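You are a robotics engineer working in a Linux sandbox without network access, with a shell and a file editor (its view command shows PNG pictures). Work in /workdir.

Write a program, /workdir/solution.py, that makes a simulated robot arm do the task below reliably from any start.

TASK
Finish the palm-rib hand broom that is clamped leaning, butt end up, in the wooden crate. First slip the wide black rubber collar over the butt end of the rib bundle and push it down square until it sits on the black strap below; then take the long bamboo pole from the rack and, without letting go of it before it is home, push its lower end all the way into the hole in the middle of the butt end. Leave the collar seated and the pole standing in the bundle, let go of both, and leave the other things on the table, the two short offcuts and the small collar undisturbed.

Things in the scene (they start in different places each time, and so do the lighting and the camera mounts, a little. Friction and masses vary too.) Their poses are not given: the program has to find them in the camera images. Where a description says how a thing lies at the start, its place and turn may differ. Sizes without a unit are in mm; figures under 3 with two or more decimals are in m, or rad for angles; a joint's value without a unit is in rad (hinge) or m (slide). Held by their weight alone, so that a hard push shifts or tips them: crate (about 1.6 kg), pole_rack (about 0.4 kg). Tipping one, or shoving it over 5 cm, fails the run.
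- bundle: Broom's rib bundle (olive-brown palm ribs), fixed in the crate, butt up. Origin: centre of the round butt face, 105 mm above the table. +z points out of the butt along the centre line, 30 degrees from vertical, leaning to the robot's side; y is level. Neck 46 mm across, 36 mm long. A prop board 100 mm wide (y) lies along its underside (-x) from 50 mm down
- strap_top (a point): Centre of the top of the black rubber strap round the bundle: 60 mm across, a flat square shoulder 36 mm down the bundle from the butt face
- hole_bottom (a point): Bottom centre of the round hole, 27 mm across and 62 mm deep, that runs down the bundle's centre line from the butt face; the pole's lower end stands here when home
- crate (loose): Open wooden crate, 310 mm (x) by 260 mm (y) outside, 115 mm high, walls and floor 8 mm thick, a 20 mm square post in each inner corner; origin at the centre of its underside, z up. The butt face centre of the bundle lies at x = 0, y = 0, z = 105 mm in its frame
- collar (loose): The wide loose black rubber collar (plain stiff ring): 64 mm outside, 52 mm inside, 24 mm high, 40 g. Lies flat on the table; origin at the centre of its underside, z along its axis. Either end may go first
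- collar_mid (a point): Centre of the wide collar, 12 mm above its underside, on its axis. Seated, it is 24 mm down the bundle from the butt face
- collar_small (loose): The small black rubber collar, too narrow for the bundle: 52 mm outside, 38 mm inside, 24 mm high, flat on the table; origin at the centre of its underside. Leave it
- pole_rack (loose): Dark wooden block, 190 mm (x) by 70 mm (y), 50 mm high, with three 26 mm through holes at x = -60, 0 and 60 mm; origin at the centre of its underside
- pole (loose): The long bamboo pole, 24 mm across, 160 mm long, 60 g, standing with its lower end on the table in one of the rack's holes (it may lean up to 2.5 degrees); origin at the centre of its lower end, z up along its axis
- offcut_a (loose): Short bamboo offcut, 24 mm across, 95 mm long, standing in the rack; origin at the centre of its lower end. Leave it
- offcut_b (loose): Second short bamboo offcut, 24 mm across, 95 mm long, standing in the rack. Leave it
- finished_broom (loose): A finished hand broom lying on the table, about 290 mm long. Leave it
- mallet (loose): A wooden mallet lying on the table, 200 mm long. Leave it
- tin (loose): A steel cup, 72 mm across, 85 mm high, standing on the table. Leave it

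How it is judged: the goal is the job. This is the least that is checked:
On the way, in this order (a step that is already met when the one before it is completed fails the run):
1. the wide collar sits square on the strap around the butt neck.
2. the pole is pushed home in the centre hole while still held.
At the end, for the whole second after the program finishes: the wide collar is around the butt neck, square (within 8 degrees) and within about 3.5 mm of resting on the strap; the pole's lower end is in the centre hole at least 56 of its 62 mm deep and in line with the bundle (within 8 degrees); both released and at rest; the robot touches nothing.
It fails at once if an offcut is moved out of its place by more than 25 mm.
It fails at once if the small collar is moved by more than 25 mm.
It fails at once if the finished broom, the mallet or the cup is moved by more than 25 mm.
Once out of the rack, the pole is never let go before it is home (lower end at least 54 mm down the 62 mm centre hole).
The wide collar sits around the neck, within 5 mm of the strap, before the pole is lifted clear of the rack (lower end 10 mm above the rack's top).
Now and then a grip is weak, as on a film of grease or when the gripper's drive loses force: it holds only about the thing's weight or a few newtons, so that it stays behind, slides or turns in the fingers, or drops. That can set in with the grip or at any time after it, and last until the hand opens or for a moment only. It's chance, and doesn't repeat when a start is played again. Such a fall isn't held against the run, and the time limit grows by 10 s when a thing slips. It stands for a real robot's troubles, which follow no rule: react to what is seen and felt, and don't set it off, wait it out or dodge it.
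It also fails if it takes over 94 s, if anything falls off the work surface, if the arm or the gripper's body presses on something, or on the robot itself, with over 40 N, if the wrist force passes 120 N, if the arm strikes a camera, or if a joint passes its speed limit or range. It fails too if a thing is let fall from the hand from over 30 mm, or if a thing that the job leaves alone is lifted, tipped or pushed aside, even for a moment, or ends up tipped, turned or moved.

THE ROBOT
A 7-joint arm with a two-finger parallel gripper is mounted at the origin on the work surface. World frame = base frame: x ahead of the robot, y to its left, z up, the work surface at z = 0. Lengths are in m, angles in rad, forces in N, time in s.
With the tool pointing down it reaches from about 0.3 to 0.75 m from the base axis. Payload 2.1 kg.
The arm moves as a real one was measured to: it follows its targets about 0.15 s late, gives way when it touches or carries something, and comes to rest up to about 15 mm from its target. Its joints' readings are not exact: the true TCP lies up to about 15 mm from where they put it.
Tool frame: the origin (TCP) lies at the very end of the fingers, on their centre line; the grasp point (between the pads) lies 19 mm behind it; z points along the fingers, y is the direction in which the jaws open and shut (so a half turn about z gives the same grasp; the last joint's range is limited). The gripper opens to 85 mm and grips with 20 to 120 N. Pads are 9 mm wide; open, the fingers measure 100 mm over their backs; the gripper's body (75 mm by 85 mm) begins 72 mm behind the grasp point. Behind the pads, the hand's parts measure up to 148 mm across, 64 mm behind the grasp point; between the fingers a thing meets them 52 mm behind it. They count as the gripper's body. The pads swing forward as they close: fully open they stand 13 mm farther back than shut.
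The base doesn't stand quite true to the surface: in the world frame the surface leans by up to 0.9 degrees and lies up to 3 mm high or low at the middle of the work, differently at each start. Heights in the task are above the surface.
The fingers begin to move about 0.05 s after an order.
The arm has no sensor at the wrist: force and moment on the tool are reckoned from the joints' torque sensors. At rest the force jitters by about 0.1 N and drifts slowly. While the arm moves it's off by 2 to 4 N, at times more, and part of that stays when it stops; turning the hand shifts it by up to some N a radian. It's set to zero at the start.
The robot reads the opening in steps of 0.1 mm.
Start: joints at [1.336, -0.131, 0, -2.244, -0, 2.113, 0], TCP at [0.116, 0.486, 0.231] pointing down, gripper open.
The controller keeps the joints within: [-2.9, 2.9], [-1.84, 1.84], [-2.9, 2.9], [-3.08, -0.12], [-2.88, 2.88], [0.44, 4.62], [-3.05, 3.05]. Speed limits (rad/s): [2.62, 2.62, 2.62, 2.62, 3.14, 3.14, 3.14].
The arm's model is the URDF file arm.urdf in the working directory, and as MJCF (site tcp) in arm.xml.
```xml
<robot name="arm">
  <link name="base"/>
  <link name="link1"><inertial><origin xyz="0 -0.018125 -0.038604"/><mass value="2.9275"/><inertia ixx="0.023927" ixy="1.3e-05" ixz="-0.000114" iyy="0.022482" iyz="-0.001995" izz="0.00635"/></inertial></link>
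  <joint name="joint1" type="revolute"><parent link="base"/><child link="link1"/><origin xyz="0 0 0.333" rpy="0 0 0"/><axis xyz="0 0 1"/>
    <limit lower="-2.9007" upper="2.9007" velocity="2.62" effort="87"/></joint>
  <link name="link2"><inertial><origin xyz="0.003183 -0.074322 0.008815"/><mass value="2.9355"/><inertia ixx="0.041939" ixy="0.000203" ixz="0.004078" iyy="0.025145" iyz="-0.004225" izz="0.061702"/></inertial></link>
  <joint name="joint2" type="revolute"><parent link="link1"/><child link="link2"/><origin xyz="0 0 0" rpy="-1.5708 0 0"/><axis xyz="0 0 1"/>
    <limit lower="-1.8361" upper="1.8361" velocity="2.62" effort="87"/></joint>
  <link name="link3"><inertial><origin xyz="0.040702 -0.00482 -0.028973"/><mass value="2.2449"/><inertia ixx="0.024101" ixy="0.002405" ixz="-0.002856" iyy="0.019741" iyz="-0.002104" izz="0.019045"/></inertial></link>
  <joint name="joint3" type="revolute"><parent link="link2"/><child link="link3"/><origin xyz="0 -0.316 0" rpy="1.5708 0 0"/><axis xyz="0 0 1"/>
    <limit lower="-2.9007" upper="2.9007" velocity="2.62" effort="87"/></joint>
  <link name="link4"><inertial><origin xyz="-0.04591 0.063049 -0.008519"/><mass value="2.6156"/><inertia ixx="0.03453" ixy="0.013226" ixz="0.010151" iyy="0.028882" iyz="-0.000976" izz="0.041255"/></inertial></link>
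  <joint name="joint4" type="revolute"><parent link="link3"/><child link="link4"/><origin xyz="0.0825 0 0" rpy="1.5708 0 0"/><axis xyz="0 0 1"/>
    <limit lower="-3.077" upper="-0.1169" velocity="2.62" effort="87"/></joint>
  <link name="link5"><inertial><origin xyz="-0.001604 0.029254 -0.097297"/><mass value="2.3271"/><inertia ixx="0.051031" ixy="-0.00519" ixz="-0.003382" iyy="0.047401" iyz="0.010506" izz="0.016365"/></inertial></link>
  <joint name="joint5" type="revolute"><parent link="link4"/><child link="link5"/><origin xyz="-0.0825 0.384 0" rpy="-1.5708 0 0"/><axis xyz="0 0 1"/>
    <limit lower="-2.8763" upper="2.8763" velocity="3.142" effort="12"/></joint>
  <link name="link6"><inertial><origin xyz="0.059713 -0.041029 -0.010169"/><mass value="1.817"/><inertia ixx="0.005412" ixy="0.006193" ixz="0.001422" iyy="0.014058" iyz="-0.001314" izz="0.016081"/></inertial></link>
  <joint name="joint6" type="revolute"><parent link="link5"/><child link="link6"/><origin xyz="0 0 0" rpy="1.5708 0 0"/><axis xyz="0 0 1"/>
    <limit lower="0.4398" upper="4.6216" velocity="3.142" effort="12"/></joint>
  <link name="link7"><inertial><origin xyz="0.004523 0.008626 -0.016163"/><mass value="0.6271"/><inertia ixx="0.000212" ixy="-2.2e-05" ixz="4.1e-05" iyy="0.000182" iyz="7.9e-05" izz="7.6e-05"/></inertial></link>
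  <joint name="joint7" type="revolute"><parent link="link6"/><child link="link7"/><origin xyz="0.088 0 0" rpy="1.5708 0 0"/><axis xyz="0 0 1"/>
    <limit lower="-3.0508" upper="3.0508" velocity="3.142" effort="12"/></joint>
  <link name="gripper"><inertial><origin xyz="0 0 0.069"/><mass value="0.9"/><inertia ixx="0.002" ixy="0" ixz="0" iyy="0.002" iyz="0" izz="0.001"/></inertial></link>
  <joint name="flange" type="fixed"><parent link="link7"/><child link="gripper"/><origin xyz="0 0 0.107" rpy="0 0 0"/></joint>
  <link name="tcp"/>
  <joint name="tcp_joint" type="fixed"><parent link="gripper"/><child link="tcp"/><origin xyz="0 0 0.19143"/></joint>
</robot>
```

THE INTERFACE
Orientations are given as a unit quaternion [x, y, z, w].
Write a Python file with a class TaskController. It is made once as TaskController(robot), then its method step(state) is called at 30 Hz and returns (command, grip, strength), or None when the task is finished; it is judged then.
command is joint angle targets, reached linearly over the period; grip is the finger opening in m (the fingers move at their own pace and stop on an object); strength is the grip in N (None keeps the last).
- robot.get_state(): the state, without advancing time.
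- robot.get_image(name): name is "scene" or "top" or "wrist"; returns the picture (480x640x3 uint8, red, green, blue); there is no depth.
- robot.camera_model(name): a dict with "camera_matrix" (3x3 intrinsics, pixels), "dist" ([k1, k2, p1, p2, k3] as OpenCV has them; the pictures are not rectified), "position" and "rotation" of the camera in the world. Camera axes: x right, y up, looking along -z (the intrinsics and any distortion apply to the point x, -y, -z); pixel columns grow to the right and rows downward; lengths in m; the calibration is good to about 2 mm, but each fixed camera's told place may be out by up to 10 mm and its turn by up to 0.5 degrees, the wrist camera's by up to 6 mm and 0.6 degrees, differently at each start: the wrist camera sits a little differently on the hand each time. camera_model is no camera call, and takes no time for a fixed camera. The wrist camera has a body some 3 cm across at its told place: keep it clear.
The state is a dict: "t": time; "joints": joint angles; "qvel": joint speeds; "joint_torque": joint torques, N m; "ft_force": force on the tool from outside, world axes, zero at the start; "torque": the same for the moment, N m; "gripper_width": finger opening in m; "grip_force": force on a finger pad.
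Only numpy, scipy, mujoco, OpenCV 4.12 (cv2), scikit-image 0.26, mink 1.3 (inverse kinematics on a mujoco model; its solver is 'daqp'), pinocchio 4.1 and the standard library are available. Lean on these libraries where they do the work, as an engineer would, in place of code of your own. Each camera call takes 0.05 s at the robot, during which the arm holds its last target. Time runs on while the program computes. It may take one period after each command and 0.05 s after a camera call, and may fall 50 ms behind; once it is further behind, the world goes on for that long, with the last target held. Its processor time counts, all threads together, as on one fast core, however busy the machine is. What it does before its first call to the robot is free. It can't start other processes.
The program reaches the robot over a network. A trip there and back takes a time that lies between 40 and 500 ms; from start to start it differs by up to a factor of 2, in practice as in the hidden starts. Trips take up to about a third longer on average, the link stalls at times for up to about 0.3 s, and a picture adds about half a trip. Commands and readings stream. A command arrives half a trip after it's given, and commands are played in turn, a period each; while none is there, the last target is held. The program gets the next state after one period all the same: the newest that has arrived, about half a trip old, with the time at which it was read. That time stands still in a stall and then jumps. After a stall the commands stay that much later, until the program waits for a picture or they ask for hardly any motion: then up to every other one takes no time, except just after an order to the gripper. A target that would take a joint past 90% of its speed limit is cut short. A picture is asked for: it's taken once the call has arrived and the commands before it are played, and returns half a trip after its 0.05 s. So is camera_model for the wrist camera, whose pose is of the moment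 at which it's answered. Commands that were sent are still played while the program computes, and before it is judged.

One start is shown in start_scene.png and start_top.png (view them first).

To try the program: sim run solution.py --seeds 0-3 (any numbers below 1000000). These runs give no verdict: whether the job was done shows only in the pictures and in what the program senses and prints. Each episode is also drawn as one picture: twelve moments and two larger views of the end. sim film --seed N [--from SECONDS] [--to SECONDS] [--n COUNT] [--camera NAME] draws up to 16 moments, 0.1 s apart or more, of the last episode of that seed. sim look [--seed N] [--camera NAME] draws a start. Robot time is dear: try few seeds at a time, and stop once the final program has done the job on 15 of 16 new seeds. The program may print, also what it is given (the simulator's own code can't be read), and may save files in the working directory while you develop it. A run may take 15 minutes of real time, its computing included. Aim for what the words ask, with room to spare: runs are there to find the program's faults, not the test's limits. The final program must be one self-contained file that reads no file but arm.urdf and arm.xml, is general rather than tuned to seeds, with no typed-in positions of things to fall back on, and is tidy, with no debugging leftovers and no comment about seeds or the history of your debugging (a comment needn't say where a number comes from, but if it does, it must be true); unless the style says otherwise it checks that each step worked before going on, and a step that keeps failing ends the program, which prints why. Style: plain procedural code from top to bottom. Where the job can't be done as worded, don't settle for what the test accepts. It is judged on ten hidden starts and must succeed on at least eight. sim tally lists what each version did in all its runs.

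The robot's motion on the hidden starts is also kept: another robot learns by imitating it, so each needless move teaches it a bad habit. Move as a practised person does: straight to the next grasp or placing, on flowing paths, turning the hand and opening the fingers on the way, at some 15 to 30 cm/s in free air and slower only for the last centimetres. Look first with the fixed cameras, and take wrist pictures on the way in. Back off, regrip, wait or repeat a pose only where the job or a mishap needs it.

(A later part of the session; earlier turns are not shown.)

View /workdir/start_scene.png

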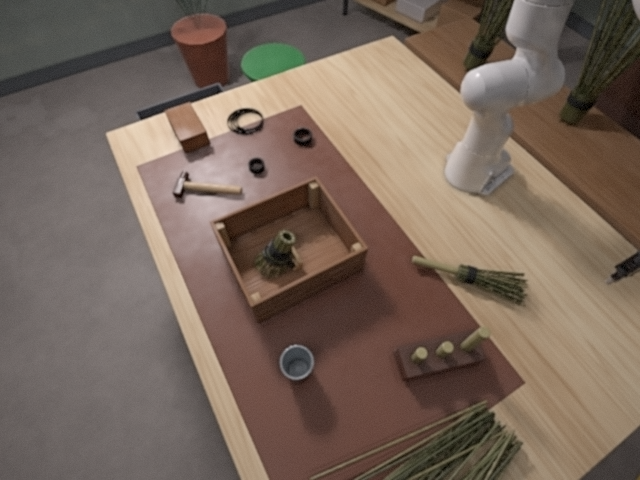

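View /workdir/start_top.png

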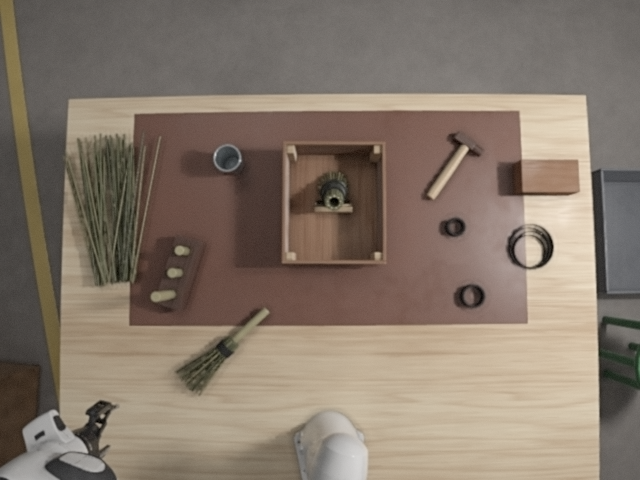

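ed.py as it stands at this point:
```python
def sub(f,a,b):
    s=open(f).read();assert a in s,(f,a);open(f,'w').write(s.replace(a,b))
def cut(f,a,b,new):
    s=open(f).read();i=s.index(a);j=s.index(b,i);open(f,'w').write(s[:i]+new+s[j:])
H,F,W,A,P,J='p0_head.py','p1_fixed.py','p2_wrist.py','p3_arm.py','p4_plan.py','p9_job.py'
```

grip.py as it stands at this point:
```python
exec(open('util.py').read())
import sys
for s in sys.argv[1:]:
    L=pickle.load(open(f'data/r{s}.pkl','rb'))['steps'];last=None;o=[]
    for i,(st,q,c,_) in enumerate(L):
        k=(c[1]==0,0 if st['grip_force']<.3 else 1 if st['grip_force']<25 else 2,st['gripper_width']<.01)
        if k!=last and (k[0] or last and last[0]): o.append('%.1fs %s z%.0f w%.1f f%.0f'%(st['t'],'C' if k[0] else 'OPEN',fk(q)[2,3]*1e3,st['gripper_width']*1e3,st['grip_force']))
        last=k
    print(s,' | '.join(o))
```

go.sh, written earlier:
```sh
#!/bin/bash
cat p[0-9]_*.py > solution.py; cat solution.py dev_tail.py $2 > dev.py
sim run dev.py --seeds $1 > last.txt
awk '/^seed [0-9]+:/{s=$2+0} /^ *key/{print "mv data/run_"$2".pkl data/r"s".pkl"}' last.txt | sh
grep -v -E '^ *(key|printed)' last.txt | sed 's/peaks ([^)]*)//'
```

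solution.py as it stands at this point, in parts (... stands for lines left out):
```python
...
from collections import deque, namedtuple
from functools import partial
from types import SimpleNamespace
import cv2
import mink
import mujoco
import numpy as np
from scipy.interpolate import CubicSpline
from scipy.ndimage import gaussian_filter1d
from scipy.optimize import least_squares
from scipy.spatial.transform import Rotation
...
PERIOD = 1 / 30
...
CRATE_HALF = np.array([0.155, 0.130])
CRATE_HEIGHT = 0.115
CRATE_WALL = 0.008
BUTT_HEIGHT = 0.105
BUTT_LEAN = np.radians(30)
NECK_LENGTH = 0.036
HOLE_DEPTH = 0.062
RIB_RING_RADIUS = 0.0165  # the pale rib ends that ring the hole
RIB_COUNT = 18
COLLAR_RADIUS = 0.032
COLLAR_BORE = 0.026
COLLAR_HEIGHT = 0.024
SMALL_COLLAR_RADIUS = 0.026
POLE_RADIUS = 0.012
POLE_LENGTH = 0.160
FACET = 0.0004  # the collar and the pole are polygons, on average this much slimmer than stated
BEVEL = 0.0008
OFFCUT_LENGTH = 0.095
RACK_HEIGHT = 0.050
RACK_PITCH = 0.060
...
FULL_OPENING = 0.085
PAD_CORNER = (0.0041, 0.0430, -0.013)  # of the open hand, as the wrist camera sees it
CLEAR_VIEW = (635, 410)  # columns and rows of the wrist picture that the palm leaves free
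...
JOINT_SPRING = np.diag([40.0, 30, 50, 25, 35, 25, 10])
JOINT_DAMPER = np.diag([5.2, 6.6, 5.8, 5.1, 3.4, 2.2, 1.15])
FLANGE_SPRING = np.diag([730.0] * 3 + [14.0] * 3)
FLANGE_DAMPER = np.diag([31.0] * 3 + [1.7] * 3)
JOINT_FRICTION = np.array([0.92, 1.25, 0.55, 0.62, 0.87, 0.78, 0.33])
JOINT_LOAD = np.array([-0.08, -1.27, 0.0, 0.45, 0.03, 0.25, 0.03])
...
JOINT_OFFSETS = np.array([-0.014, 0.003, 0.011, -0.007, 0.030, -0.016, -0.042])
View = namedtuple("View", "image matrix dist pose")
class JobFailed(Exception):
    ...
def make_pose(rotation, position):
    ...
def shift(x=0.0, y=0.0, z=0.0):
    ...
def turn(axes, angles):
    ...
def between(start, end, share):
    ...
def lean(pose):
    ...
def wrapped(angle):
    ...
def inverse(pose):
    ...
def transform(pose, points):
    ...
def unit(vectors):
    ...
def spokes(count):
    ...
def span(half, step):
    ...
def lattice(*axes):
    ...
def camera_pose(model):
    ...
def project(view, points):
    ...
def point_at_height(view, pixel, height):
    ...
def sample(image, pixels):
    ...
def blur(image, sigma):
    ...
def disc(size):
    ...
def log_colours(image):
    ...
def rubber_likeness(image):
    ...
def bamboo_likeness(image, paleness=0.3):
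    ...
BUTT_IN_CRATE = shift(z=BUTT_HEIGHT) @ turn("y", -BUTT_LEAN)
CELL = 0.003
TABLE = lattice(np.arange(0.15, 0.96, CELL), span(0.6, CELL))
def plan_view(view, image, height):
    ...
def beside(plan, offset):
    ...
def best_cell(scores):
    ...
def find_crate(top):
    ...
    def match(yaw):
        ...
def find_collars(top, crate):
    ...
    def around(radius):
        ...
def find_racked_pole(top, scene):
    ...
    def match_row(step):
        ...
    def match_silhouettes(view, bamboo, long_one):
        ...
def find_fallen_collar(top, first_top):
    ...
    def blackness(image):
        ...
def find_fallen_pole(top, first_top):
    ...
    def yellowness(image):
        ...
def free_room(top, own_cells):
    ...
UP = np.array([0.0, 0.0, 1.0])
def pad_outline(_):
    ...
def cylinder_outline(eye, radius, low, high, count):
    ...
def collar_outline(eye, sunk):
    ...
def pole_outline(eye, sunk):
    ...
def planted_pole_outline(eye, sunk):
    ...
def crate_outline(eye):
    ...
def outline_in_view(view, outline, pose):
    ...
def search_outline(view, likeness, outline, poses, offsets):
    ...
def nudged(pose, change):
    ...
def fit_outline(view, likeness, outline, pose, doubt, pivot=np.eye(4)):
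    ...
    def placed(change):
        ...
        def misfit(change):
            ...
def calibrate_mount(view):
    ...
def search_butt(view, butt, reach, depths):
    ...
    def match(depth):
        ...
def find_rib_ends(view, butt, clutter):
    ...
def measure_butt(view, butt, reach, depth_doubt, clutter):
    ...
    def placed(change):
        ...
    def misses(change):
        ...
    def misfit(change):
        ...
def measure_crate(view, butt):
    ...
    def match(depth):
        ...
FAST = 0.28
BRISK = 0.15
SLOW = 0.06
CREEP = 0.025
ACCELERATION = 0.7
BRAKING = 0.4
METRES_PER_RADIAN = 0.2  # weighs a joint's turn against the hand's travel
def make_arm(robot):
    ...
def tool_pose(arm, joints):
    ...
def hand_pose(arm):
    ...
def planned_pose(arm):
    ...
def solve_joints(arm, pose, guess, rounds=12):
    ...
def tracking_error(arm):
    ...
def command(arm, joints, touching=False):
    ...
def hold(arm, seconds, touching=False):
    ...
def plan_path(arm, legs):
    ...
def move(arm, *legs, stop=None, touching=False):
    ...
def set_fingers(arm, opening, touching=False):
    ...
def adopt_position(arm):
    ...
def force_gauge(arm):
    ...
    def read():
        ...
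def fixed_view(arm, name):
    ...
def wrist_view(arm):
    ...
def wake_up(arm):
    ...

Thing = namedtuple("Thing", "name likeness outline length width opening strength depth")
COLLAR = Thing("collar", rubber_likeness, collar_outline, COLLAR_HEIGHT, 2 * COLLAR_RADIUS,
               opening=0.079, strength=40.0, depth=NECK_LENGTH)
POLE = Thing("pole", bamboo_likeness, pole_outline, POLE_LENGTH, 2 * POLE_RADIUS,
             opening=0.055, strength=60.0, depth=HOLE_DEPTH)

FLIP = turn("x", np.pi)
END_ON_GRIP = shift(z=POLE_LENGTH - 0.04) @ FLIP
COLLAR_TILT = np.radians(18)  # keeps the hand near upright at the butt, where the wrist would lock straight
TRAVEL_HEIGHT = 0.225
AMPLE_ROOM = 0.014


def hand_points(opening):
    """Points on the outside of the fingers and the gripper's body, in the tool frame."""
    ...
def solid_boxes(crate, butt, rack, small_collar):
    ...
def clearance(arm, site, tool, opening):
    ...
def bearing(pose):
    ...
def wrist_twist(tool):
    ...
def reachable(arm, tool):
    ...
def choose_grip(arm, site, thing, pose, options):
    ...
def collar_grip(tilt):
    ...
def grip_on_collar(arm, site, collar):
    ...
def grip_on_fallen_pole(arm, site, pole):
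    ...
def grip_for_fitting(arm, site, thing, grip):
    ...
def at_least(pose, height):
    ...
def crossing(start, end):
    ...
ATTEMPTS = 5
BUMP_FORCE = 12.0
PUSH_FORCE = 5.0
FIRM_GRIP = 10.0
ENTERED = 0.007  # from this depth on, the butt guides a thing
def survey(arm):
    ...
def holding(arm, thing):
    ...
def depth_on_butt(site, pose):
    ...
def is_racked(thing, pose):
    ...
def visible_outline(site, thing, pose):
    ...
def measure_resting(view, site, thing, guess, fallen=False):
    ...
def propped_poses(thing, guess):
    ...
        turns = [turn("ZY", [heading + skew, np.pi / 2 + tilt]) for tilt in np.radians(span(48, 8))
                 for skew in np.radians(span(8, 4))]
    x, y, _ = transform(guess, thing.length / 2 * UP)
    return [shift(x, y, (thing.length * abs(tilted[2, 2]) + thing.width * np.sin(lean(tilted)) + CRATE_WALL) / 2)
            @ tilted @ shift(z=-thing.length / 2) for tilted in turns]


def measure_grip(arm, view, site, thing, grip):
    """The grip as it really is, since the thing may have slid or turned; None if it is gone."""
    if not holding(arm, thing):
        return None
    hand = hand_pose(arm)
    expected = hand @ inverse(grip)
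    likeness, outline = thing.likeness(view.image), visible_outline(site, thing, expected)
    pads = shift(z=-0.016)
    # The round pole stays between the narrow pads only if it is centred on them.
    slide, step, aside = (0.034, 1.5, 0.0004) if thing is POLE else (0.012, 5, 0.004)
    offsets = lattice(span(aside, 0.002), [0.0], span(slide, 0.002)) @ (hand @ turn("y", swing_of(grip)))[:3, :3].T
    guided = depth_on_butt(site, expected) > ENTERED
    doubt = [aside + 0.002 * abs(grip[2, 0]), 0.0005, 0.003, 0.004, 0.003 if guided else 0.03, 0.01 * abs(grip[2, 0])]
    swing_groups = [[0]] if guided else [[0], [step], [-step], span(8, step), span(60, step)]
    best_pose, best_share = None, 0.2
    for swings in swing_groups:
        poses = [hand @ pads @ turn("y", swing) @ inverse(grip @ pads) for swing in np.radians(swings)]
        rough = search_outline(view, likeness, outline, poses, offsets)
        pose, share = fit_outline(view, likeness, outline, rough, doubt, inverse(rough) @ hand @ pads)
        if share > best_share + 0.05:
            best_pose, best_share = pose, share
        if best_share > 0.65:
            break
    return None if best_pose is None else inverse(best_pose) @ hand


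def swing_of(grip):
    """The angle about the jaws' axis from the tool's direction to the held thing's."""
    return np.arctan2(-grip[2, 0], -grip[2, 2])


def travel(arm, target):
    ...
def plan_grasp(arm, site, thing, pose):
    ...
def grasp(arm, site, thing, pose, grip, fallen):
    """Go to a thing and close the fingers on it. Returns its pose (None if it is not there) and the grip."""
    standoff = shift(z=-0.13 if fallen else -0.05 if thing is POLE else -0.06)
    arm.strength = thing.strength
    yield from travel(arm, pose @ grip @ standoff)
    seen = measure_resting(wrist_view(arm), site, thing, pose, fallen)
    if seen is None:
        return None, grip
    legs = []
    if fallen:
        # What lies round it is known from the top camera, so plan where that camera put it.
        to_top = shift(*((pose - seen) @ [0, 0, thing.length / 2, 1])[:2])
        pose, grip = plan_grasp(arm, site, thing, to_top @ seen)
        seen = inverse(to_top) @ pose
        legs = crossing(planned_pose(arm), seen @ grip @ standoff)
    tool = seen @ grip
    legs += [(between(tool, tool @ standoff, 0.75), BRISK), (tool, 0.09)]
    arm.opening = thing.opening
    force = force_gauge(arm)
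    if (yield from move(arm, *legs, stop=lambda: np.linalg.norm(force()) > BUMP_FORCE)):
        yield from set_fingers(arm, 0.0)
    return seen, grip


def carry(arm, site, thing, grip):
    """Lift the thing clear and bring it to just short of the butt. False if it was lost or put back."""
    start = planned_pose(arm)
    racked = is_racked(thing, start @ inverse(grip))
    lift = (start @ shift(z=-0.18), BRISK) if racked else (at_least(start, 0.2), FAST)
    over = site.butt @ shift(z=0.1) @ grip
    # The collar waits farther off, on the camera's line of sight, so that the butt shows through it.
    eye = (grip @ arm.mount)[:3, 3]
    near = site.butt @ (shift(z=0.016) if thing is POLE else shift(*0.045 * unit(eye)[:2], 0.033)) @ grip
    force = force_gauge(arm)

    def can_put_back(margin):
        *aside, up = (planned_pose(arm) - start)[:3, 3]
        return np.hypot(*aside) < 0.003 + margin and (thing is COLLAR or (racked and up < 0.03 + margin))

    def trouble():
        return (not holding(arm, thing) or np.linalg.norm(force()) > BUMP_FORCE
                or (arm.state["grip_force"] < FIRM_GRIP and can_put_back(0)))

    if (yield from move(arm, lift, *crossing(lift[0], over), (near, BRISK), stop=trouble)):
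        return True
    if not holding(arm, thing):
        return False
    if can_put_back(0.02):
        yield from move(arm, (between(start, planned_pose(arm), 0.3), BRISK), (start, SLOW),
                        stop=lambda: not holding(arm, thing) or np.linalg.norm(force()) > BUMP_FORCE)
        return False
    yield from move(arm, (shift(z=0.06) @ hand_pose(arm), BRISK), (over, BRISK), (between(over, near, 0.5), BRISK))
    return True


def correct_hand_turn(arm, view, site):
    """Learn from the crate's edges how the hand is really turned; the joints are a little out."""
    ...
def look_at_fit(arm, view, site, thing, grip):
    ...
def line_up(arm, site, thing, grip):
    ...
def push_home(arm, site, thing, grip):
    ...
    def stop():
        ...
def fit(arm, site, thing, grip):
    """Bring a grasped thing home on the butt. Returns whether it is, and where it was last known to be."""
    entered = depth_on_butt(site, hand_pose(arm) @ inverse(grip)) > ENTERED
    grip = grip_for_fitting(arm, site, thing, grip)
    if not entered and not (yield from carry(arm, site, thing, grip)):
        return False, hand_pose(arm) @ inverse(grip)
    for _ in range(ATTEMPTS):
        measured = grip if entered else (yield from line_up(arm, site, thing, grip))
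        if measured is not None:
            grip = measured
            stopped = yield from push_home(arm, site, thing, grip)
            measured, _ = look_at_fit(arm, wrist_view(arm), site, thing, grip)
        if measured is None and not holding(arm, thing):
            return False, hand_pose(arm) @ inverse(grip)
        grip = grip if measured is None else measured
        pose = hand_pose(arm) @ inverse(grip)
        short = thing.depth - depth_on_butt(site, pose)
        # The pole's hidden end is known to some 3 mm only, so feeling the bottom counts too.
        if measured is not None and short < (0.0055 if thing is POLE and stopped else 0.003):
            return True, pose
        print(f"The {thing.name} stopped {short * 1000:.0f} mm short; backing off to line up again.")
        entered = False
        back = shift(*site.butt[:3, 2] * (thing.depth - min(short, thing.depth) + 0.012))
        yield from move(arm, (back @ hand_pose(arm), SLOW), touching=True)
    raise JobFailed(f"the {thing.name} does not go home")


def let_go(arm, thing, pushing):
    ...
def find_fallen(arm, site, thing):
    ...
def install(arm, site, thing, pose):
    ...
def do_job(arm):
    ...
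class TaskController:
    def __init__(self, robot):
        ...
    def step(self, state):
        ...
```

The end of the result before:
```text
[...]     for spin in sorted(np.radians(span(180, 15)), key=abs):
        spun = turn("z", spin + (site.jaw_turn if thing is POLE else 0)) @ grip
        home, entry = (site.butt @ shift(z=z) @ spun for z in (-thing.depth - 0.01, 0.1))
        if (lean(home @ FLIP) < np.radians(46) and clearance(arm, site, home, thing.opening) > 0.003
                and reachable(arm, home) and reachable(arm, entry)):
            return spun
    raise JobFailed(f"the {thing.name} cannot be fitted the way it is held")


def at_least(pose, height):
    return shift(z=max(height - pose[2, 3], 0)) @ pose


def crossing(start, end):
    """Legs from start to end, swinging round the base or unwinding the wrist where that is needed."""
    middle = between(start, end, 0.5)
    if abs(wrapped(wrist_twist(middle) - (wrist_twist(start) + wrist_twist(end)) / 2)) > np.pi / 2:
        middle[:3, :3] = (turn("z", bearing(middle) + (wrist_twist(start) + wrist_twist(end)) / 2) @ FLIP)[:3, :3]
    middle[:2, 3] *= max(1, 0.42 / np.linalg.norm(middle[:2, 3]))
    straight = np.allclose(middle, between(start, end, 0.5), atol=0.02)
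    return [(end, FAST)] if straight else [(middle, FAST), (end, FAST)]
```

```bash
cd /workdir && cat > e1.py <<'EOF'
from ed import *
sub(J,'''    if (yield from move(arm, lift, *crossing(lift[0], over), (near, BRISK), stop=trouble)):
        return True
    if not holding(arm, thing):
        return False
    if can_put_back(0.02):
        yield from move(arm, (between(start, planned_pose(arm), 0.3), BRISK), (start, SLOW),
                        stop=lambda: not holding(arm, thing) or np.linalg.norm(force()) > BUMP_FORCE)
        return False
    yield from move(arm, (shift(z=0.06) @ hand_pose(arm), BRISK), (over, BRISK), (between(over, near, 0.5), BRISK))
    return True
''','''    if (yield from move(arm, lift, *crossing(lift[0], over), (near, BRISK), stop=trouble)):
        return True
    if can_put_back(0.02):
        yield from move(arm, (between(start, planned_pose(arm), 0.3), BRISK), (start, SLOW), stop=lost_or_bumped)
        return False
    yield from hold(arm, 0.3)
    return (yield from move(arm, (shift(z=0.06) @ hand_pose(arm), BRISK), (over, BRISK),
                            (between(over, near, 0.5), BRISK), stop=lambda: not holding(arm, thing)))
''')
sub(J,'''    def trouble():
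        return (not holding(arm, thing) or np.linalg.norm(force()) > BUMP_FORCE
                or (arm.state["grip_force"] < FIRM_GRIP and can_put_back(0)))
''','''    def lost_or_bumped():
        return not holding(arm, thing) or np.linalg.norm(force()) > BUMP_FORCE

    def trouble():
        return lost_or_bumped() or (arm.state["grip_force"] < FIRM_GRIP and can_put_back(0))
''')
sub(J,'''    if (yield from move(arm, *legs, stop=lambda: np.linalg.norm(force()) > BUMP_FORCE)):
        yield from set_fingers(arm, 0.0)
    return seen, grip
''','''    if not (yield from move(arm, *legs, stop=lambda: np.linalg.norm(force()) > BUMP_FORCE)):
        return seen, grip
    if fallen and thing is POLE:
        # A lying pole is too low to aim at by sight alone, so feel for what it lies on.
        deeper = shift(z=0.016)
        if not (yield from move(arm, (tool @ deeper, CREEP), stop=lambda: force()[2] > PUSH_FORCE, touching=True)):
            yield from move(arm, (hand_pose(arm) @ shift(z=-0.005), SLOW), touching=True)
            deeper = shift(z=0.003)
        grip = grip @ deeper
    yield from set_fingers(arm, 0.0)
    return seen, grip
''')
sub(J,'''    # The round pole stays between the narrow pads only if it is centred on them.
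    slide, step, aside = (0.034, 1.5, 0.0004) if thing is POLE else (0.012, 5, 0.004)
''','''    # A pole held end-on stays between the narrow pads only if it is centred on them.
    slant = abs(grip[2, 0])
    slide, step, aside = (0.034, 1.5, 0.0004 + 0.008 * slant) if thing is POLE else (0.012, 5, 0.004)
''')
sub(J,"[aside + 0.002 * abs(grip[2, 0]), 0.0005, 0.003, 0.004, 0.003 if guided else 0.03, 0.01 * abs(grip[2, 0])]","[min(aside, 0.004), 0.0005, 0.003, 0.004, 0.003 if guided else 0.03, 0.01 * slant]")
EOF
python3 e1.py && ./go.sh 9 f2.py && python3 show.py 0 9 && python3 grip.py 9
```

```text
seed 9: ran (48.35 s, 2.84 s of it while the program computed)
  : {'wrist_N': 14.05, 'joint_speed': 0.48}
    No firm hold on the pole; taking it again.
    The pole stopped 50 mm short; backing off to line up again.
    The pole stopped 67 mm short; backing off to line up again.
    The pole stopped 64 mm short; backing off to line up again.
    The pole stopped 66 mm short; backing off to line up again.
    The pole stopped 66 mm short; backing off to line up again.
    Stopped: the pole does not go home.
seed 9 drawn, picture: /workdir/pics/film_36_9.png
1 run
seed 9
 pic 134 t=5.76 err [-1.57 -0.22 -1.15] F [-2.65 -1.77 -0.62] w 0.0850 0
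    collar_outline at [ 495.17 -286.3    -1.67] inhand [-0.85 16.65 63.4 ] [-17.73  -0.01] 0.66
 pic 255 t=9.99 err [-1.49  1.03  0.05] F [-2.99 -1.76 -1.36] w 0.0603 46
    collar_outline at [560.71  -7.7  127.99] inhand [-1.36  0.21 -0.01] [-17.38  -0.08] 0.75
    butt [-9.98 -4.14  2.37] thing on butt [-2.28  0.39 31.26 -0.05  0.66 -0.01]
    crate [-0.82 -1.56  1.08  1.33  0.91 -0.01] 0.28
 pic 307 t=12.03 err [-0.95  0.19 -5.05] F [-8.12 -2.91  3.19] w 0.0603 47
    collar_outline at [601.8  -20.9   77.79] inhand [-1.44  0.25 -0.03] [-17.37  -0.08] 0.83
    butt [ 0.1  -0.01 -0.16] thing on butt [  0.38  -0.16 -35.79  -0.1   -0.09  -0.09]
 pic 413 t=15.85 err [ 0.42  0.22 -0.73] F [-3.14  0.63 -0.23] w 0.0790 0
    pole_outline at [495.26 397.02   6.72] inhand [  9.43  -2.23 164.03] [0.92 0.15] 0.69
 pic 693 t=25.94 err [-0.03 -0.63 -0.6 ] F [-0.97  0.56 -0.9 ] w 0.0550 0
    pole_outline at [576.51 128.97  17.  ] inhand [-114.81   -2.47  199.22] [45.11 -0.17] 0.83
 pic 926 t=34.11 err [-0.1   0.49 -0.49] F [-4.88  0.77 -2.52] w 0.0205 59
    pole_outline at [571.58 -15.62 134.05] inhand [-88.01   0.    33.5 ] [48.26  0.54] 0.28
    pole_outline at [571.62 -16.56 133.17] inhand [-88.03  -0.1   34.78] [47.63  0.61] 0.31
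    pole_outline at [571.94 -14.88 133.95] inhand [-88.67   0.12  33.02] [48.82  0.43] 0.28
    pole_outline at [571.78 -13.18 135.49] inhand [-88.59   0.38  30.75] [50.31  0.07] 0.30
    pole_outline at [533.23 -94.61 112.85] inhand [-34.19   1.28 106.04] [-0.44 -0.36] 0.28
    butt [0.72 0.12 0.6 ] thing on butt [-44.39 -71.55  29.52 -47.54  28.15   0.14]
    crate [ 0.34  1.31  0.6  -0.39  0.17 -0.05] 0.41
 pic 946 t=35.17 err [-0.51 -0.76 -0.25] F [-3.41  0.69 -3.42] w 0.0205 59
    pole_outline at [600.37 -15.11  88.06] inhand [-120.12   -0.19   50.84] [48.76  0.5 ] 0.42
    pole_outline at [600.21 -15.14  88.09] inhand [-119.99   -0.1    50.85] [48.24  0.46] 0.39
    pole_outline at [600.44 -14.9   88.24] inhand [-120.16   -0.22   50.55] [48.97  0.51] 0.39
    pole_outline at [582.67 -21.67 113.2 ] inhand [-90.65  -0.35  39.89] [46.38  0.78] 0.40
    pole_outline at [546.19 -86.83 104.98] inhand [-40.49   0.72  95.81] [ 0.31 -0.06] 0.28
    butt [0.1  1.25 1.19] thing on butt [-38.49 -68.88  15.09 -49.45  28.68  -0.01]
 pic 959 t=35.98 err [ 8.93 -1.03 -5.86] F [-12.06   3.65   7.04] w 0.0205 60
    planted_pole_outline at [591.72 -16.4  101.49] inhand [-105.67    0.24   42.06] [48.75  0.39] 0.60
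    butt [0.61 1.03 0.17] thing on butt [  0.68  -1.11 -12.08   0.25  -0.12   0.23]
 pic 989 t=37.35 err [-0.89  0.18  0.41] F [-4.23  2.04 -2.14] w 0.0205 59
    pole_outline at [571.34 -18.89 134.95] inhand [-90.86   0.23  35.37] [48.92  0.31] 0.43
    pole_outline at [571.35 -19.66 134.18] inhand [-90.95   0.19  36.45] [48.47  0.36] 0.43
    pole_outline at [571.3  -18.52 135.21] inhand [-90.85   0.32  34.92] [49.26  0.21] 0.43
    pole_outline at [571.15 -34.87 118.61] inhand [-92.89  -0.11  58.13] [44.18  0.53] 0.41
    pole_outline at [570.66 -35.55 118.53] inhand [-92.3   -0.02  58.72] [39.95  0.43] 0.36
    butt [-0.6  -0.92 -0.22] thing on butt [ -9.   -18.59  13.75 -12.01   6.83   0.23]
    crate [ 0.04  0.07 -0.59  0.03  0.11 -0.05] 0.39
 pic 1025 t=39.01 err [ 6.64 -0.58 -4.18] F [-8.7   2.89  4.09] w 0.0205 60
    pole_outline at [583.15 -15.37 116.78] inhand [-90.42   0.46  33.7 ] [48.97  0.22] 0.41
    pole_outline at [583.1  -15.89 116.4 ] inhand [-90.37   0.42  34.34] [48.48  0.31] 0.42
    pole_outline at [599.67  -9.04  95.44] inhand [-116.92   -0.16   41.79] [50.08  0.48] 0.26
    pole_outline at [583.39 -22.93 109.88] inhand [-91.19  -0.32  43.87] [46.5   0.66] 0.39
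    pole_outline at [583.56 -26.   107.5 ] inhand [-91.29  -0.87  47.72] [45.33  0.93] 0.29
    butt [0.83 1.09 0.57] thing on butt [ -4.82 -10.56  -3.29  -5.78   2.61  -0.15]
 pic 1048 t=40.16 err [ 0.05 -0.16 -0.17] F [-4.75  1.31 -3.85] w 0.0205 59
    pole_outline at [598.96  -5.6  100.12] inhand [-125.53    0.07   42.6 ] [49.84  0.36] 0.25
    pole_outline at [577.07 -15.93 127.59] inhand [-89.99   0.33  33.84] [48.21  0.4 ] 0.32
    pole_outline at [599.02  -6.02  99.34] inhand [-125.86    0.16   43.42] [50.08  0.3 ] 0.28
    pole_outline at [599.02  -6.02  99.34] inhand [-125.86    0.16   43.42] [50.08  0.3 ] 0.28
    pole_outline at [597.98   1.31 106.1 ] inhand [-124.56    1.51   33.58] [54.25 -0.64] 0.33
    butt [-0.57 -0.75 -0.29] thing on butt [  8.36  16.98 -11.9   11.45  -5.47   0.44]
    crate [-0.55 -2.11 -1.21  0.23  0.05 -0.35] 0.41
 pic 1073 t=41.42 err [ 5.65 -0.27 -3.42] F [-7.79  1.37  2.57] w 0.0205 60
    pole_outline at [600.82 -15.47  88.48] inhand [-119.84    0.03   51.58] [48.52  0.44] 0.35
    pole_outline at [583.38 -20.17 114.74] inhand [-90.84   0.06  38.36] [47.96  0.46] 0.42
    pole_outline at [600.93 -15.48  88.36] inhand [-119.97   -0.     51.66] [48.86  0.41] 0.35
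    pole_outline at [583.29 -21.3  114.05] inhand [-90.63  -0.11  39.66] [46.32  0.78] 0.36
    pole_outline at [555.79 -78.05  98.93] inhand [-54.15   0.83  93.27] [ 5.13 -0.18] 0.33
    butt [0.4  0.86 0.58] thing on butt [-35.45 -60.86   3.26 -44.94  26.33  -0.08]
 pic 1095 t=42.62 err [0.11 0.04 0.03] F [-4.33  1.47 -3.65] w 0.0205 59
    pole_outline at [573.41 -17.79 134.62] inhand [-84.06   0.25  30.23] [48.15  0.52] 0.28
    pole_outline at [572.69 -18.48 135.29] inhand [-82.86   0.19  30.33] [47.7   0.62] 0.30
    pole_outline at [572.48 -17.57 136.58] inhand [-82.41   0.23  28.8 ] [48.63  0.47] 0.26
    pole_outline at [577.23 -20.32 125.78] inhand [-90.49  -0.12  37.82] [46.53  0.85] 0.28
    pole_outline at [598.73  -1.68 105.49] inhand [-125.41    0.74   36.51] [53.18  0.13] 0.27
    butt [-0.46 -0.73 -0.43] thing on butt [  7.77  14.7  -13.42   9.6   -5.19   0.02]
    crate [-1.05 -1.63 -1.18 -0.06 -0.15  0.29] 0.41
 pic 1118 t=43.82 err [ 5.51 -0.46 -3.33] F [-7.88  1.69  2.21] w 0.0205 60
    pole_outline at [582.07 -18.84 115.15] inhand [-90.51   0.19  36.18] [48.22  0.4 ] 0.40
    pole_outline at [581.95 -18.85 115.34] inhand [-90.31   0.2   36.06] [47.63  0.51] 0.38
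    pole_outline at [581.87 -16.62 117.48] inhand [-90.1    0.4   32.98] [48.39  0.42] 0.41
    pole_outline at [582.04 -22.67 112.04] inhand [-90.44  -0.26  41.08] [45.23  0.97] 0.35
    pole_outline at [582.04 -22.67 112.04] inhand [-90.44  -0.26  41.08] [45.23  0.97] 0.35
    butt [0.43 0.88 0.54] thing on butt [-2.82 -6.17  0.92 -4.54  2.11 -0.12]
 pic 1140 t=44.97 err [ 0.05 -0.03 -0.05] F [-2.54  2.02 -3.48] w 0.0205 59
    pole_outline at [571.81 -18.24 134.14] inhand [-83.14   0.22  30.07] [48.36  0.48] 0.27
    pole_outline at [571.59 -18.54 134.23] inhand [-82.8    0.21  30.24] [47.94  0.57] 0.27
    pole_outline at [572.25 -17.06 134.43] inhand [-83.83   0.31  28.98] [48.94  0.38] 0.27
    pole_outline at [596.44   1.91 110.02] inhand [-123.06    0.91   30.12] [52.22  0.08] 0.22
    pole_outline at [597.07   0.13 108.58] inhand [-123.44    0.19   32.36] [52.2   0.29] 0.23
    butt [-0.25 -0.5  -0.21] thing on butt [ 9.4  16.59 -9.78  7.54 -4.01  0.04]
    crate [-0.78 -1.97 -1.57  0.01  0.09 -0.11] 0.42
 pic 1163 t=46.17 err [ 5.52 -0.39 -3.31] F [-7.63  1.85  3.25] w 0.0205 60
    pole_outline at [582.91 -17.3  116.43] inhand [-90.41   0.26  35.3 ] [48.31  0.4 ] 0.42
    pole_outline at [582.87 -17.77 116.12] inhand [-90.34   0.2   35.85] [47.79  0.5 ] 0.39
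    pole_outline at [582.92 -16.56 116.98] inhand [-90.45   0.36  34.39] [48.86  0.28] 0.41
    pole_outline at [582.98 -22.22 112.25] inhand [-90.55  -0.33  41.73] [45.5   0.97] 0.40
    pole_outline at [582.98 -22.22 112.25] inhand [-90.55  -0.33  41.73] [45.5   0.97] 0.40
    butt [0.31 0.53 0.23] thing on butt [-2.84 -6.05  0.35 -4.53  2.07 -0.17]
9 6.8s C z2 w79.0 f0 | 7.0s C z2 w64.4 f6 | 7.1s C z2 w62.2 f43 | 12.1s OPEN z79 w60.3 f47 | 16.7s C z127 w55.0 f0 | 17.1s C z127 w24.1 f1 | 17.2s C z127 w21.8 f59 | 18.6s OPEN z291 w21.8 f59 | 18.8s C z299 w21.8 f59 | 18.9s C z302 w26.7 f0 | 19.1s C z304 w9.1 f0 | 19.4s OPEN z304 w0.0 f0 | 28.6s C z5 w55.0 f0 | 29.1s C z5 w26.5 f1 | 29.2s C z5 w20.9 f50
```

```bash
cd /workdir && python3 full.py 9:926 9:946 9:959 9:989; cat full.py t12.py
```

View /workdir/m.png

```text
exec(open('util.py').read())
import sys
O=[]
for a in sys.argv[1:]:
    s,k=a.split(':');px=np.zeros((1,2));b=0
    for n,i,e in pickle.load(open(f'data/r{s}.pkl','rb'))['ev']:
        if i==int(k):
            if n=='wrist_view':v=View(*e[0])
            if n=='fit_outline' and e[0]!='crate_outline' and e[2][1]>b: px=e[3];b=e[2][1]
    O.append(draw(v,px,480,720,np.array([320,240])))
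sheet(O,3)
exec(open('util.py').read())
import sys
O=[];_f=fit_outline
def fit_outline(*a):
    global R;R=_f(*a);O.append(draw(a[0],outline_in_view(a[0],a[2],R[0])[1],190,380));return R
for s in sys.argv[1:]:
    ev=pickle.load(open(f'data/r{s}.pkl','rb'))['ev'];arm=make_arm(None)
    for n,i,e in ev:
        if n=='wrist_view': v=View(*e[0]);H=e[1];arm.state=e[2];hand_pose=lambda a:H
        if n=='measure_butt' and e[1] is not None and arm.state['gripper_width']<.04:
            th=POLE if arm.state['gripper_width']<.04 else COLLAR;t=time.time()
            g=measure_grip(arm,v,SimpleNamespace(butt=e[1]),th,END_ON_GRIP if th is POLE else collar_grip(COLLAR_TILT))
            print(s,i,six(inverse(g))[:3],np.degrees(g[2,:2]),'%.2f %.3f'%(R[1],time.time()-t))
sheet(O[:24],6,'m2.png')
```

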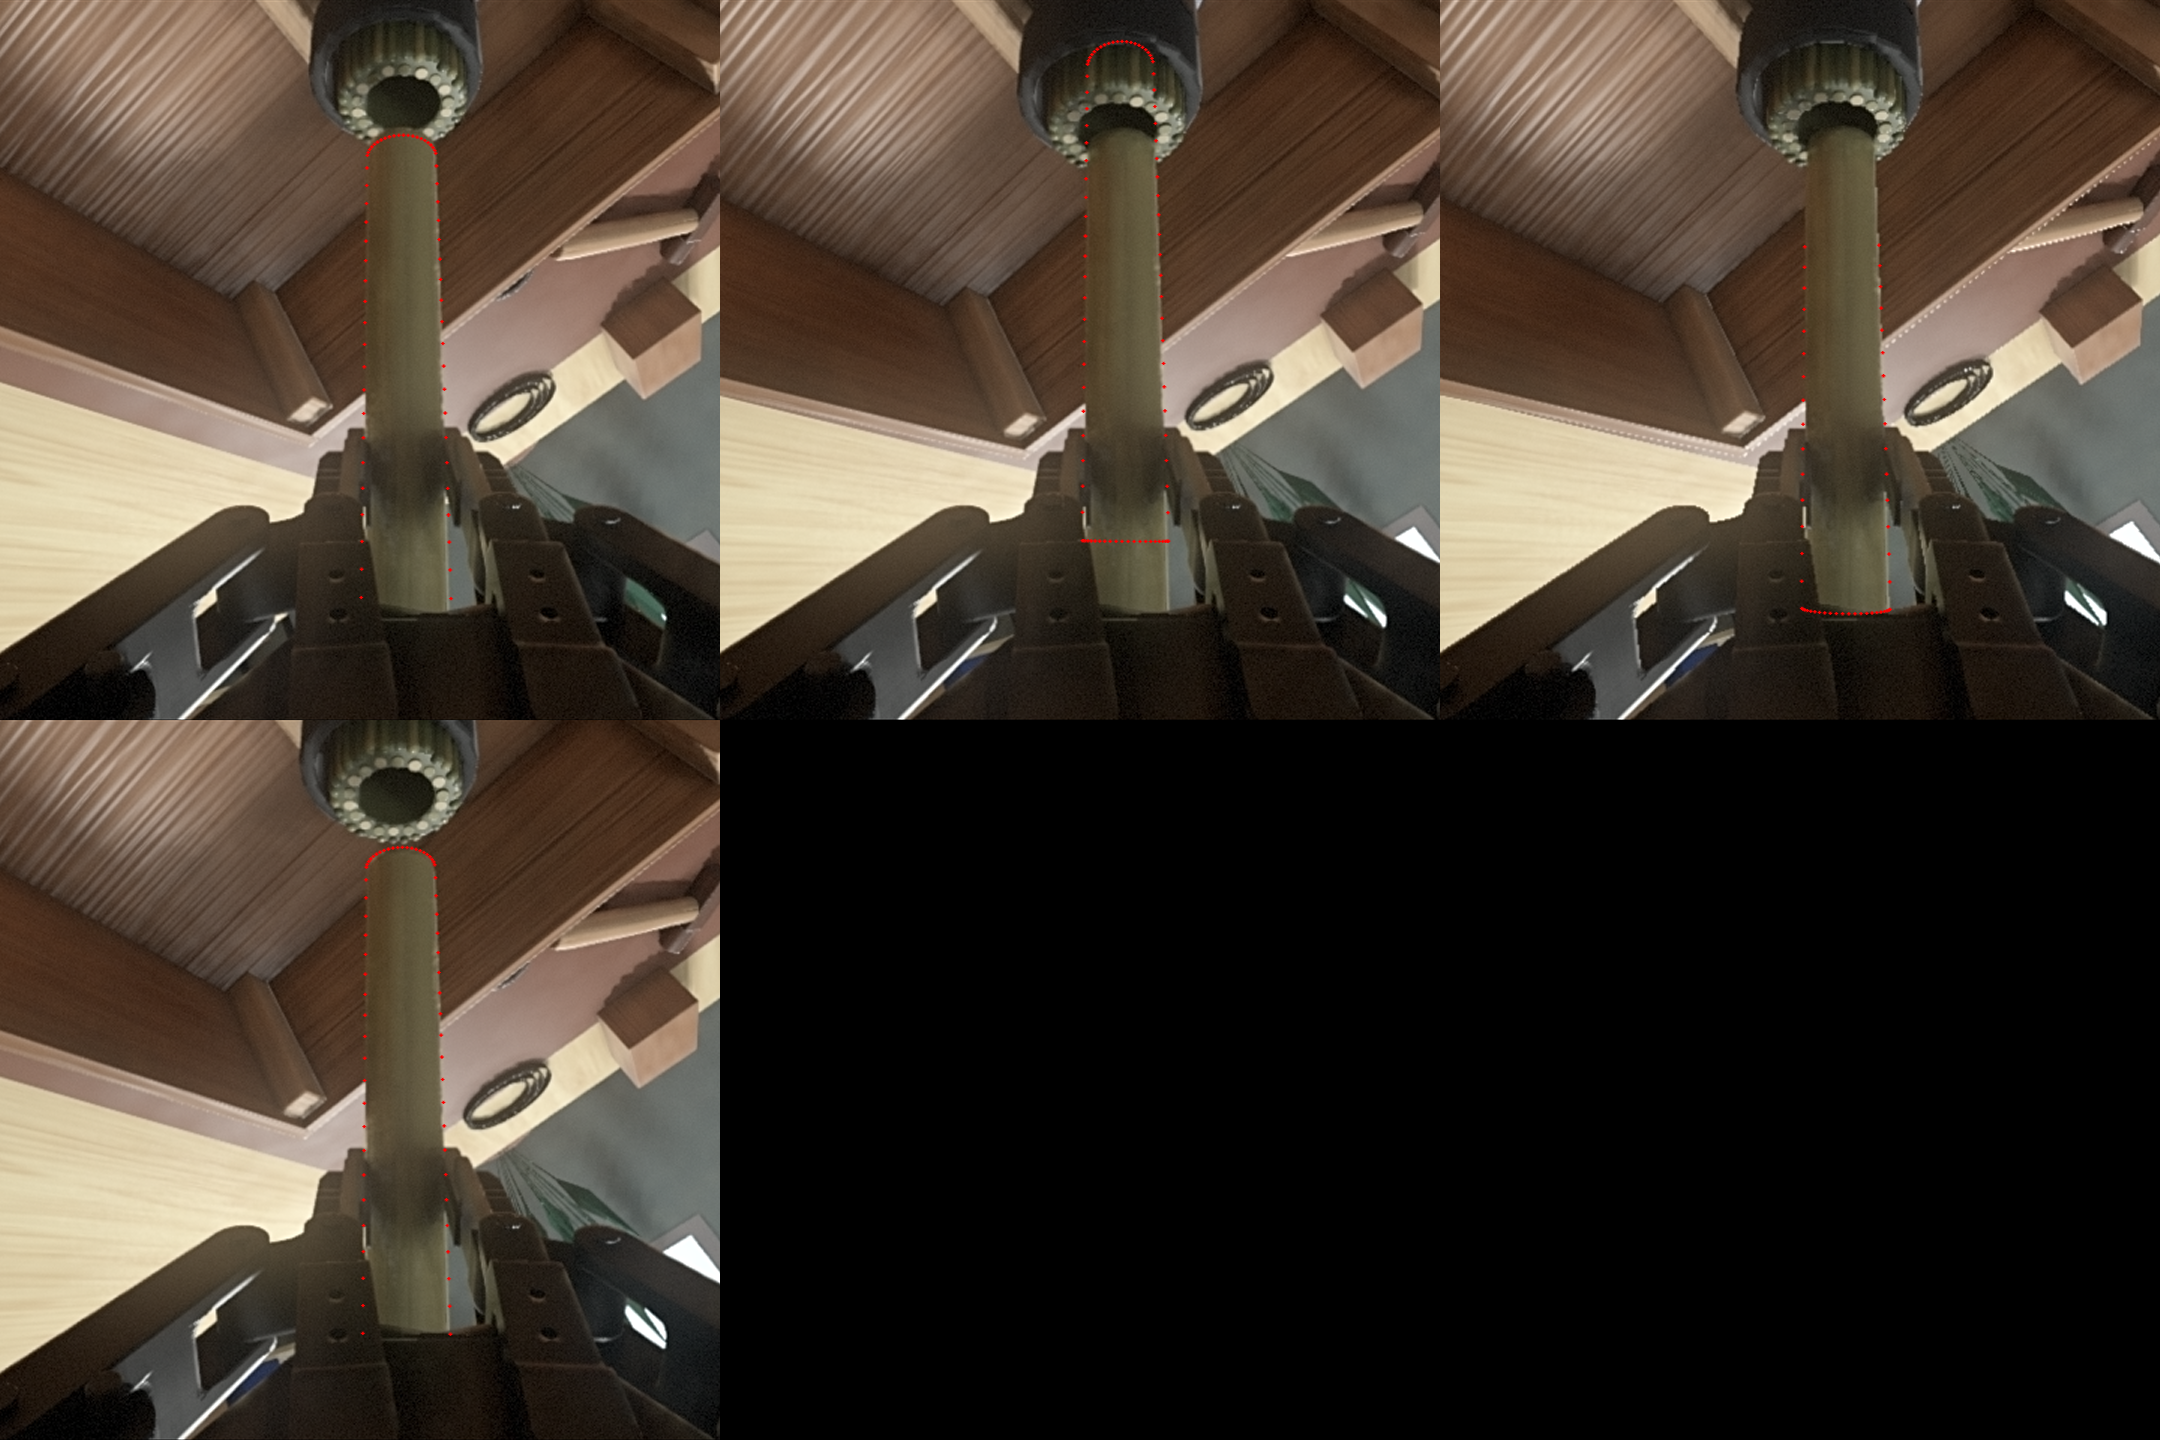

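```bash
cd /workdir && cat > e2.py <<'EOF'
from ed import *
cut(J,'def measure_grip(','def swing_of(','''def is_slanted(thing, grip):
    return thing is POLE and abs(swing_of(grip)) > 0.35


def measure_grip(arm, view, site, thing, grip):
    """The grip as it really is, since the thing may have slid or swung; None if it is gone."""
    if not holding(arm, thing):
        return None
    hand = hand_pose(arm)
    expected = hand @ inverse(grip)
    likeness, outline = thing.likeness(view.image), visible_outline(site, thing, expected)
    guided = depth_on_butt(site, expected) > ENTERED
    # The round pole stays between the narrow pads only if it is centred on them.
    slide, step, aside = (0.034, 1.5, 0.0004) if thing is POLE else (0.012, 5, 0.004)
    swing_groups, swing_doubt = [[0], [step], [-step], span(8, step), span(60, step)], 0.03
    if guided or is_slanted(thing, grip):
        swing_groups, swing_doubt = [[0]], 0.003
    if is_slanted(thing, grip):
        # Seen from the side its swing hardly shows, and the palm hides its upper end.
        slide, swing_doubt = 0 if guided else 0.008, 0.001
    offsets = lattice(span(aside, 0.002), [0.0], span(slide, 0.002)) @ (hand @ turn("y", swing_of(grip)))[:3, :3].T
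    doubt = [aside, 0.0005, 0.003, 0.004, swing_doubt, 0.01 * abs(grip[2, 0])]
    best_pose, best_share = None, 0.15
    for swings in swing_groups:
        poses = [hand @ PADS @ turn("y", swing) @ inverse(grip @ PADS) for swing in np.radians(swings)]
        rough = search_outline(view, likeness, outline, poses, offsets)
        pivot = inverse(rough) @ hand @ PADS @ turn("y", swing_of(grip) if thing is POLE else 0)
        pose, share = fit_outline(view, likeness, outline, rough, doubt, pivot)
        if share > best_share + 0.07:
            best_pose, best_share = pose, share
        if best_share > 0.65:
            break
    return None if best_pose is None else inverse(best_pose) @ hand


def grip_by_touch(arm, site, grip):
    """The grip on a pole that rests on the butt's face, corrected along the camera's line of sight."""
    to_hand = inverse(hand_pose(arm))
    tip, axis = inverse(grip)[:3, 3], (to_hand @ site.butt)[:3, 2]
    sight = tip - arm.mount[:3, 3]
    true_tip = tip + sight * (((to_hand @ site.butt)[:3, 3] - tip) @ axis) / (sight @ axis)
    swing, _ = Rotation.align_vectors(true_tip - PADS[:3, 3], tip - PADS[:3, 3])
    return inverse(make_pose(swing.as_matrix() @ grip[:3, :3].T, true_tip))


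''')
sub(P,'FLIP = turn("x", np.pi)\n','FLIP = turn("x", np.pi)\nPADS = shift(z=-0.016)  # in the tool frame; a held thing swings about this place\n')
sub(J,'''        entered = False
        back =''','''        if is_slanted(thing, grip) and abs(thing.depth - short) < 0.012:
            grip = grip_by_touch(arm, site, grip)
        entered = False
        back =''')
EOF
python3 e2.py && ./go.sh 9 f2.py && python3 show.py 0 9 | tail -n +14
```

```text
seed 9: ran (49.43 s, 1.25 s of it while the program computed)
  : {'wrist_N': 12.42, 'joint_speed': 0.47}
    No firm hold on the pole; taking it again.
    The pole stopped 68 mm short; backing off to line up again.
    The pole stopped 72 mm short; backing off to line up again.
    The pole stopped 48 mm short; backing off to line up again.
    The pole stopped 50 mm short; backing off to line up again.
    The pole stopped 50 mm short; backing off to line up again.
    Stopped: the pole does not go home.
seed 9 drawn, picture: /workdir/pics/film_37_9.png
1 run
    pole_outline at [573.97 123.67  17.58] inhand [-113.71   -4.47  197.79] [45.48  0.99] 0.84
 pic 921 t=33.98 err [-0.25  0.69 -0.38] F [-5.23  1.62 -2.31] w 0.0203 62
    pole_outline at [572.32 -20.69 127.18] inhand [-90.12   0.74  42.41] [46.93  0.06] 0.32
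    butt [1.4  0.98 1.01] thing on butt [-2.78  0.42 19.9   0.26  0.09  0.1 ]
    crate [ 0.29  0.53 -0.29 -0.37  0.12  0.03] 0.41
 pic 952 t=35.29 err [ 5.82 -1.05 -4.18] F [-8.68  1.93  3.91] w 0.0203 63
    pole_outline at [582.33 -18.35 118.33] inhand [-84.77   0.94  38.71] [46.93 -0.01] 0.37
    butt [0.64 1.73 1.02] thing on butt [-0.14 -2.28  6.46 -0.15  0.03  0.11]
 pic 975 t=36.26 err [-1.5  -0.44  0.73] F [-3.58  1.37 -4.25] w 0.0203 63
    pole_outline at [578.22 -26.09 120.41] inhand [-85.43   0.26  48.9 ] [44.24  0.38] 0.38
    butt [-0.39 -0.15  0.46] thing on butt [-2.51 -9.72 10.   -4.37  1.88  0.11]
    crate [-0.35 -2.58 -2.    0.22  0.13 -0.34] 0.43
 pic 996 t=37.41 err [0.88 0.35 0.35] F [-3.84  1.95 -2.23] w 0.0203 63
    pole_outline at [576.8  -17.73 129.16] inhand [-80.12   0.06  44.43] [44.24  0.5 ] 0.22
 pic 1015 t=38.24 err [0.67 0.6  0.22] F [-3.27  1.24 -3.14] w 0.0203 63
    pole_outline at [574.89 -27.84 121.07] inhand [-87.13  -0.62  64.57] [40.51  0.85] 0.27
    butt [-0.31 -1.19 -1.2 ] thing on butt [-6.3  -9.38 12.7  -4.99  2.48  0.08]
    crate [-0.08  0.3  -0.54 -0.22 -0.18  0.36] 0.42
 pic 1038 t=39.29 err [0.3  0.1  0.45] F [-2.68  1.9  -2.58] w 0.0203 63
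    pole_outline at [580.39 -18.78 119.51] inhand [-87.19  -1.42  65.15] [40.49  1.1 ] 0.32
    butt [-0.14 -0.36 -0.55] thing on butt [ 0.12 -0.9   9.95 -0.21 -0.12 -0.01]
 pic 1069 t=40.57 err [ 8.61 -2.44 -5.6 ] F [-9.01  0.78  6.49] w 0.0203 63
    planted_pole_outline at [592.86 -21.24  99.23] inhand [-87.24  -1.53  65.15] [40.5   1.12] 0.51
    butt [ 3.25  0.94 -0.1 ] thing on butt [ -2.55  -4.73 -13.7   -0.44   0.06   0.26]
 pic 1100 t=41.85 err [ 0.22  0.45 -0.25] F [-3.55  2.32 -3.35] w 0.0203 62
    pole_outline at [578.28 -21.45 124.13] inhand [-85.34  -1.64  63.  ] [40.5   1.23] 0.34
    butt [-0.76 -0.58 -0.83] thing on butt [-1.96 -3.86 15.99 -0.52 -0.02  0.29]
    crate [-0.03  0.36 -0.37 -0.17 -0.   -0.02] 0.46
 pic 1117 t=42.70 err [ 0.34 -0.04 -0.28] F [-4.79  1.36 -2.52] w 0.0203 62
    pole_outline at [582.82 -15.8  119.94] inhand [-85.55  -1.55  63.04] [40.5   1.17] 0.32
    butt [ 0.11 -0.05 -0.14] thing on butt [-0.07  0.21 10.41  0.07  0.02  0.02]
 pic 1148 t=43.93 err [ 9.41 -3.35 -5.79] F [-9.01  1.13  5.19] w 0.0203 63
    planted_pole_outline at [595.5  -20.3  100.83] inhand [-85.65  -1.53  63.01] [40.5   1.19] 0.24
    butt NONE
 pic 1179 t=45.17 err [-0.43 -0.06  0.53] F [-3.76  1.85 -2.37] w 0.0203 63
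    pole_outline at [583.47 -20.81 122.08] inhand [-85.28  -1.67  62.35] [40.51  1.29] 0.33
    butt [ 2.96 -0.2  -2.67] thing on butt [-1.54 -4.62 14.7  -0.68 -0.02  0.23]
    crate [ 0.18  0.98  0.51 -0.1  -0.06 -0.04] 0.45
 pic 1195 t=45.99 err [ 0.6   0.19 -0.42] F [-4.37  0.48 -1.71] w 0.0203 63
    pole_outline at [586.35 -14.91 118.56] inhand [-85.59  -1.53  62.48] [40.51  1.19] 0.35
    butt [0.45 0.51 0.83] thing on butt [-0.63 -0.3   9.6   0.08  0.02 -0.01]
 pic 1224 t=47.16 err [ 8.01 -3.07 -4.69] F [-6.5   1.12  5.54] w 0.0203 63
    planted_pole_outline at [598.43 -18.44 101.01] inhand [-85.69  -1.51  62.51] [40.51  1.24] 0.27
    butt NONE
```

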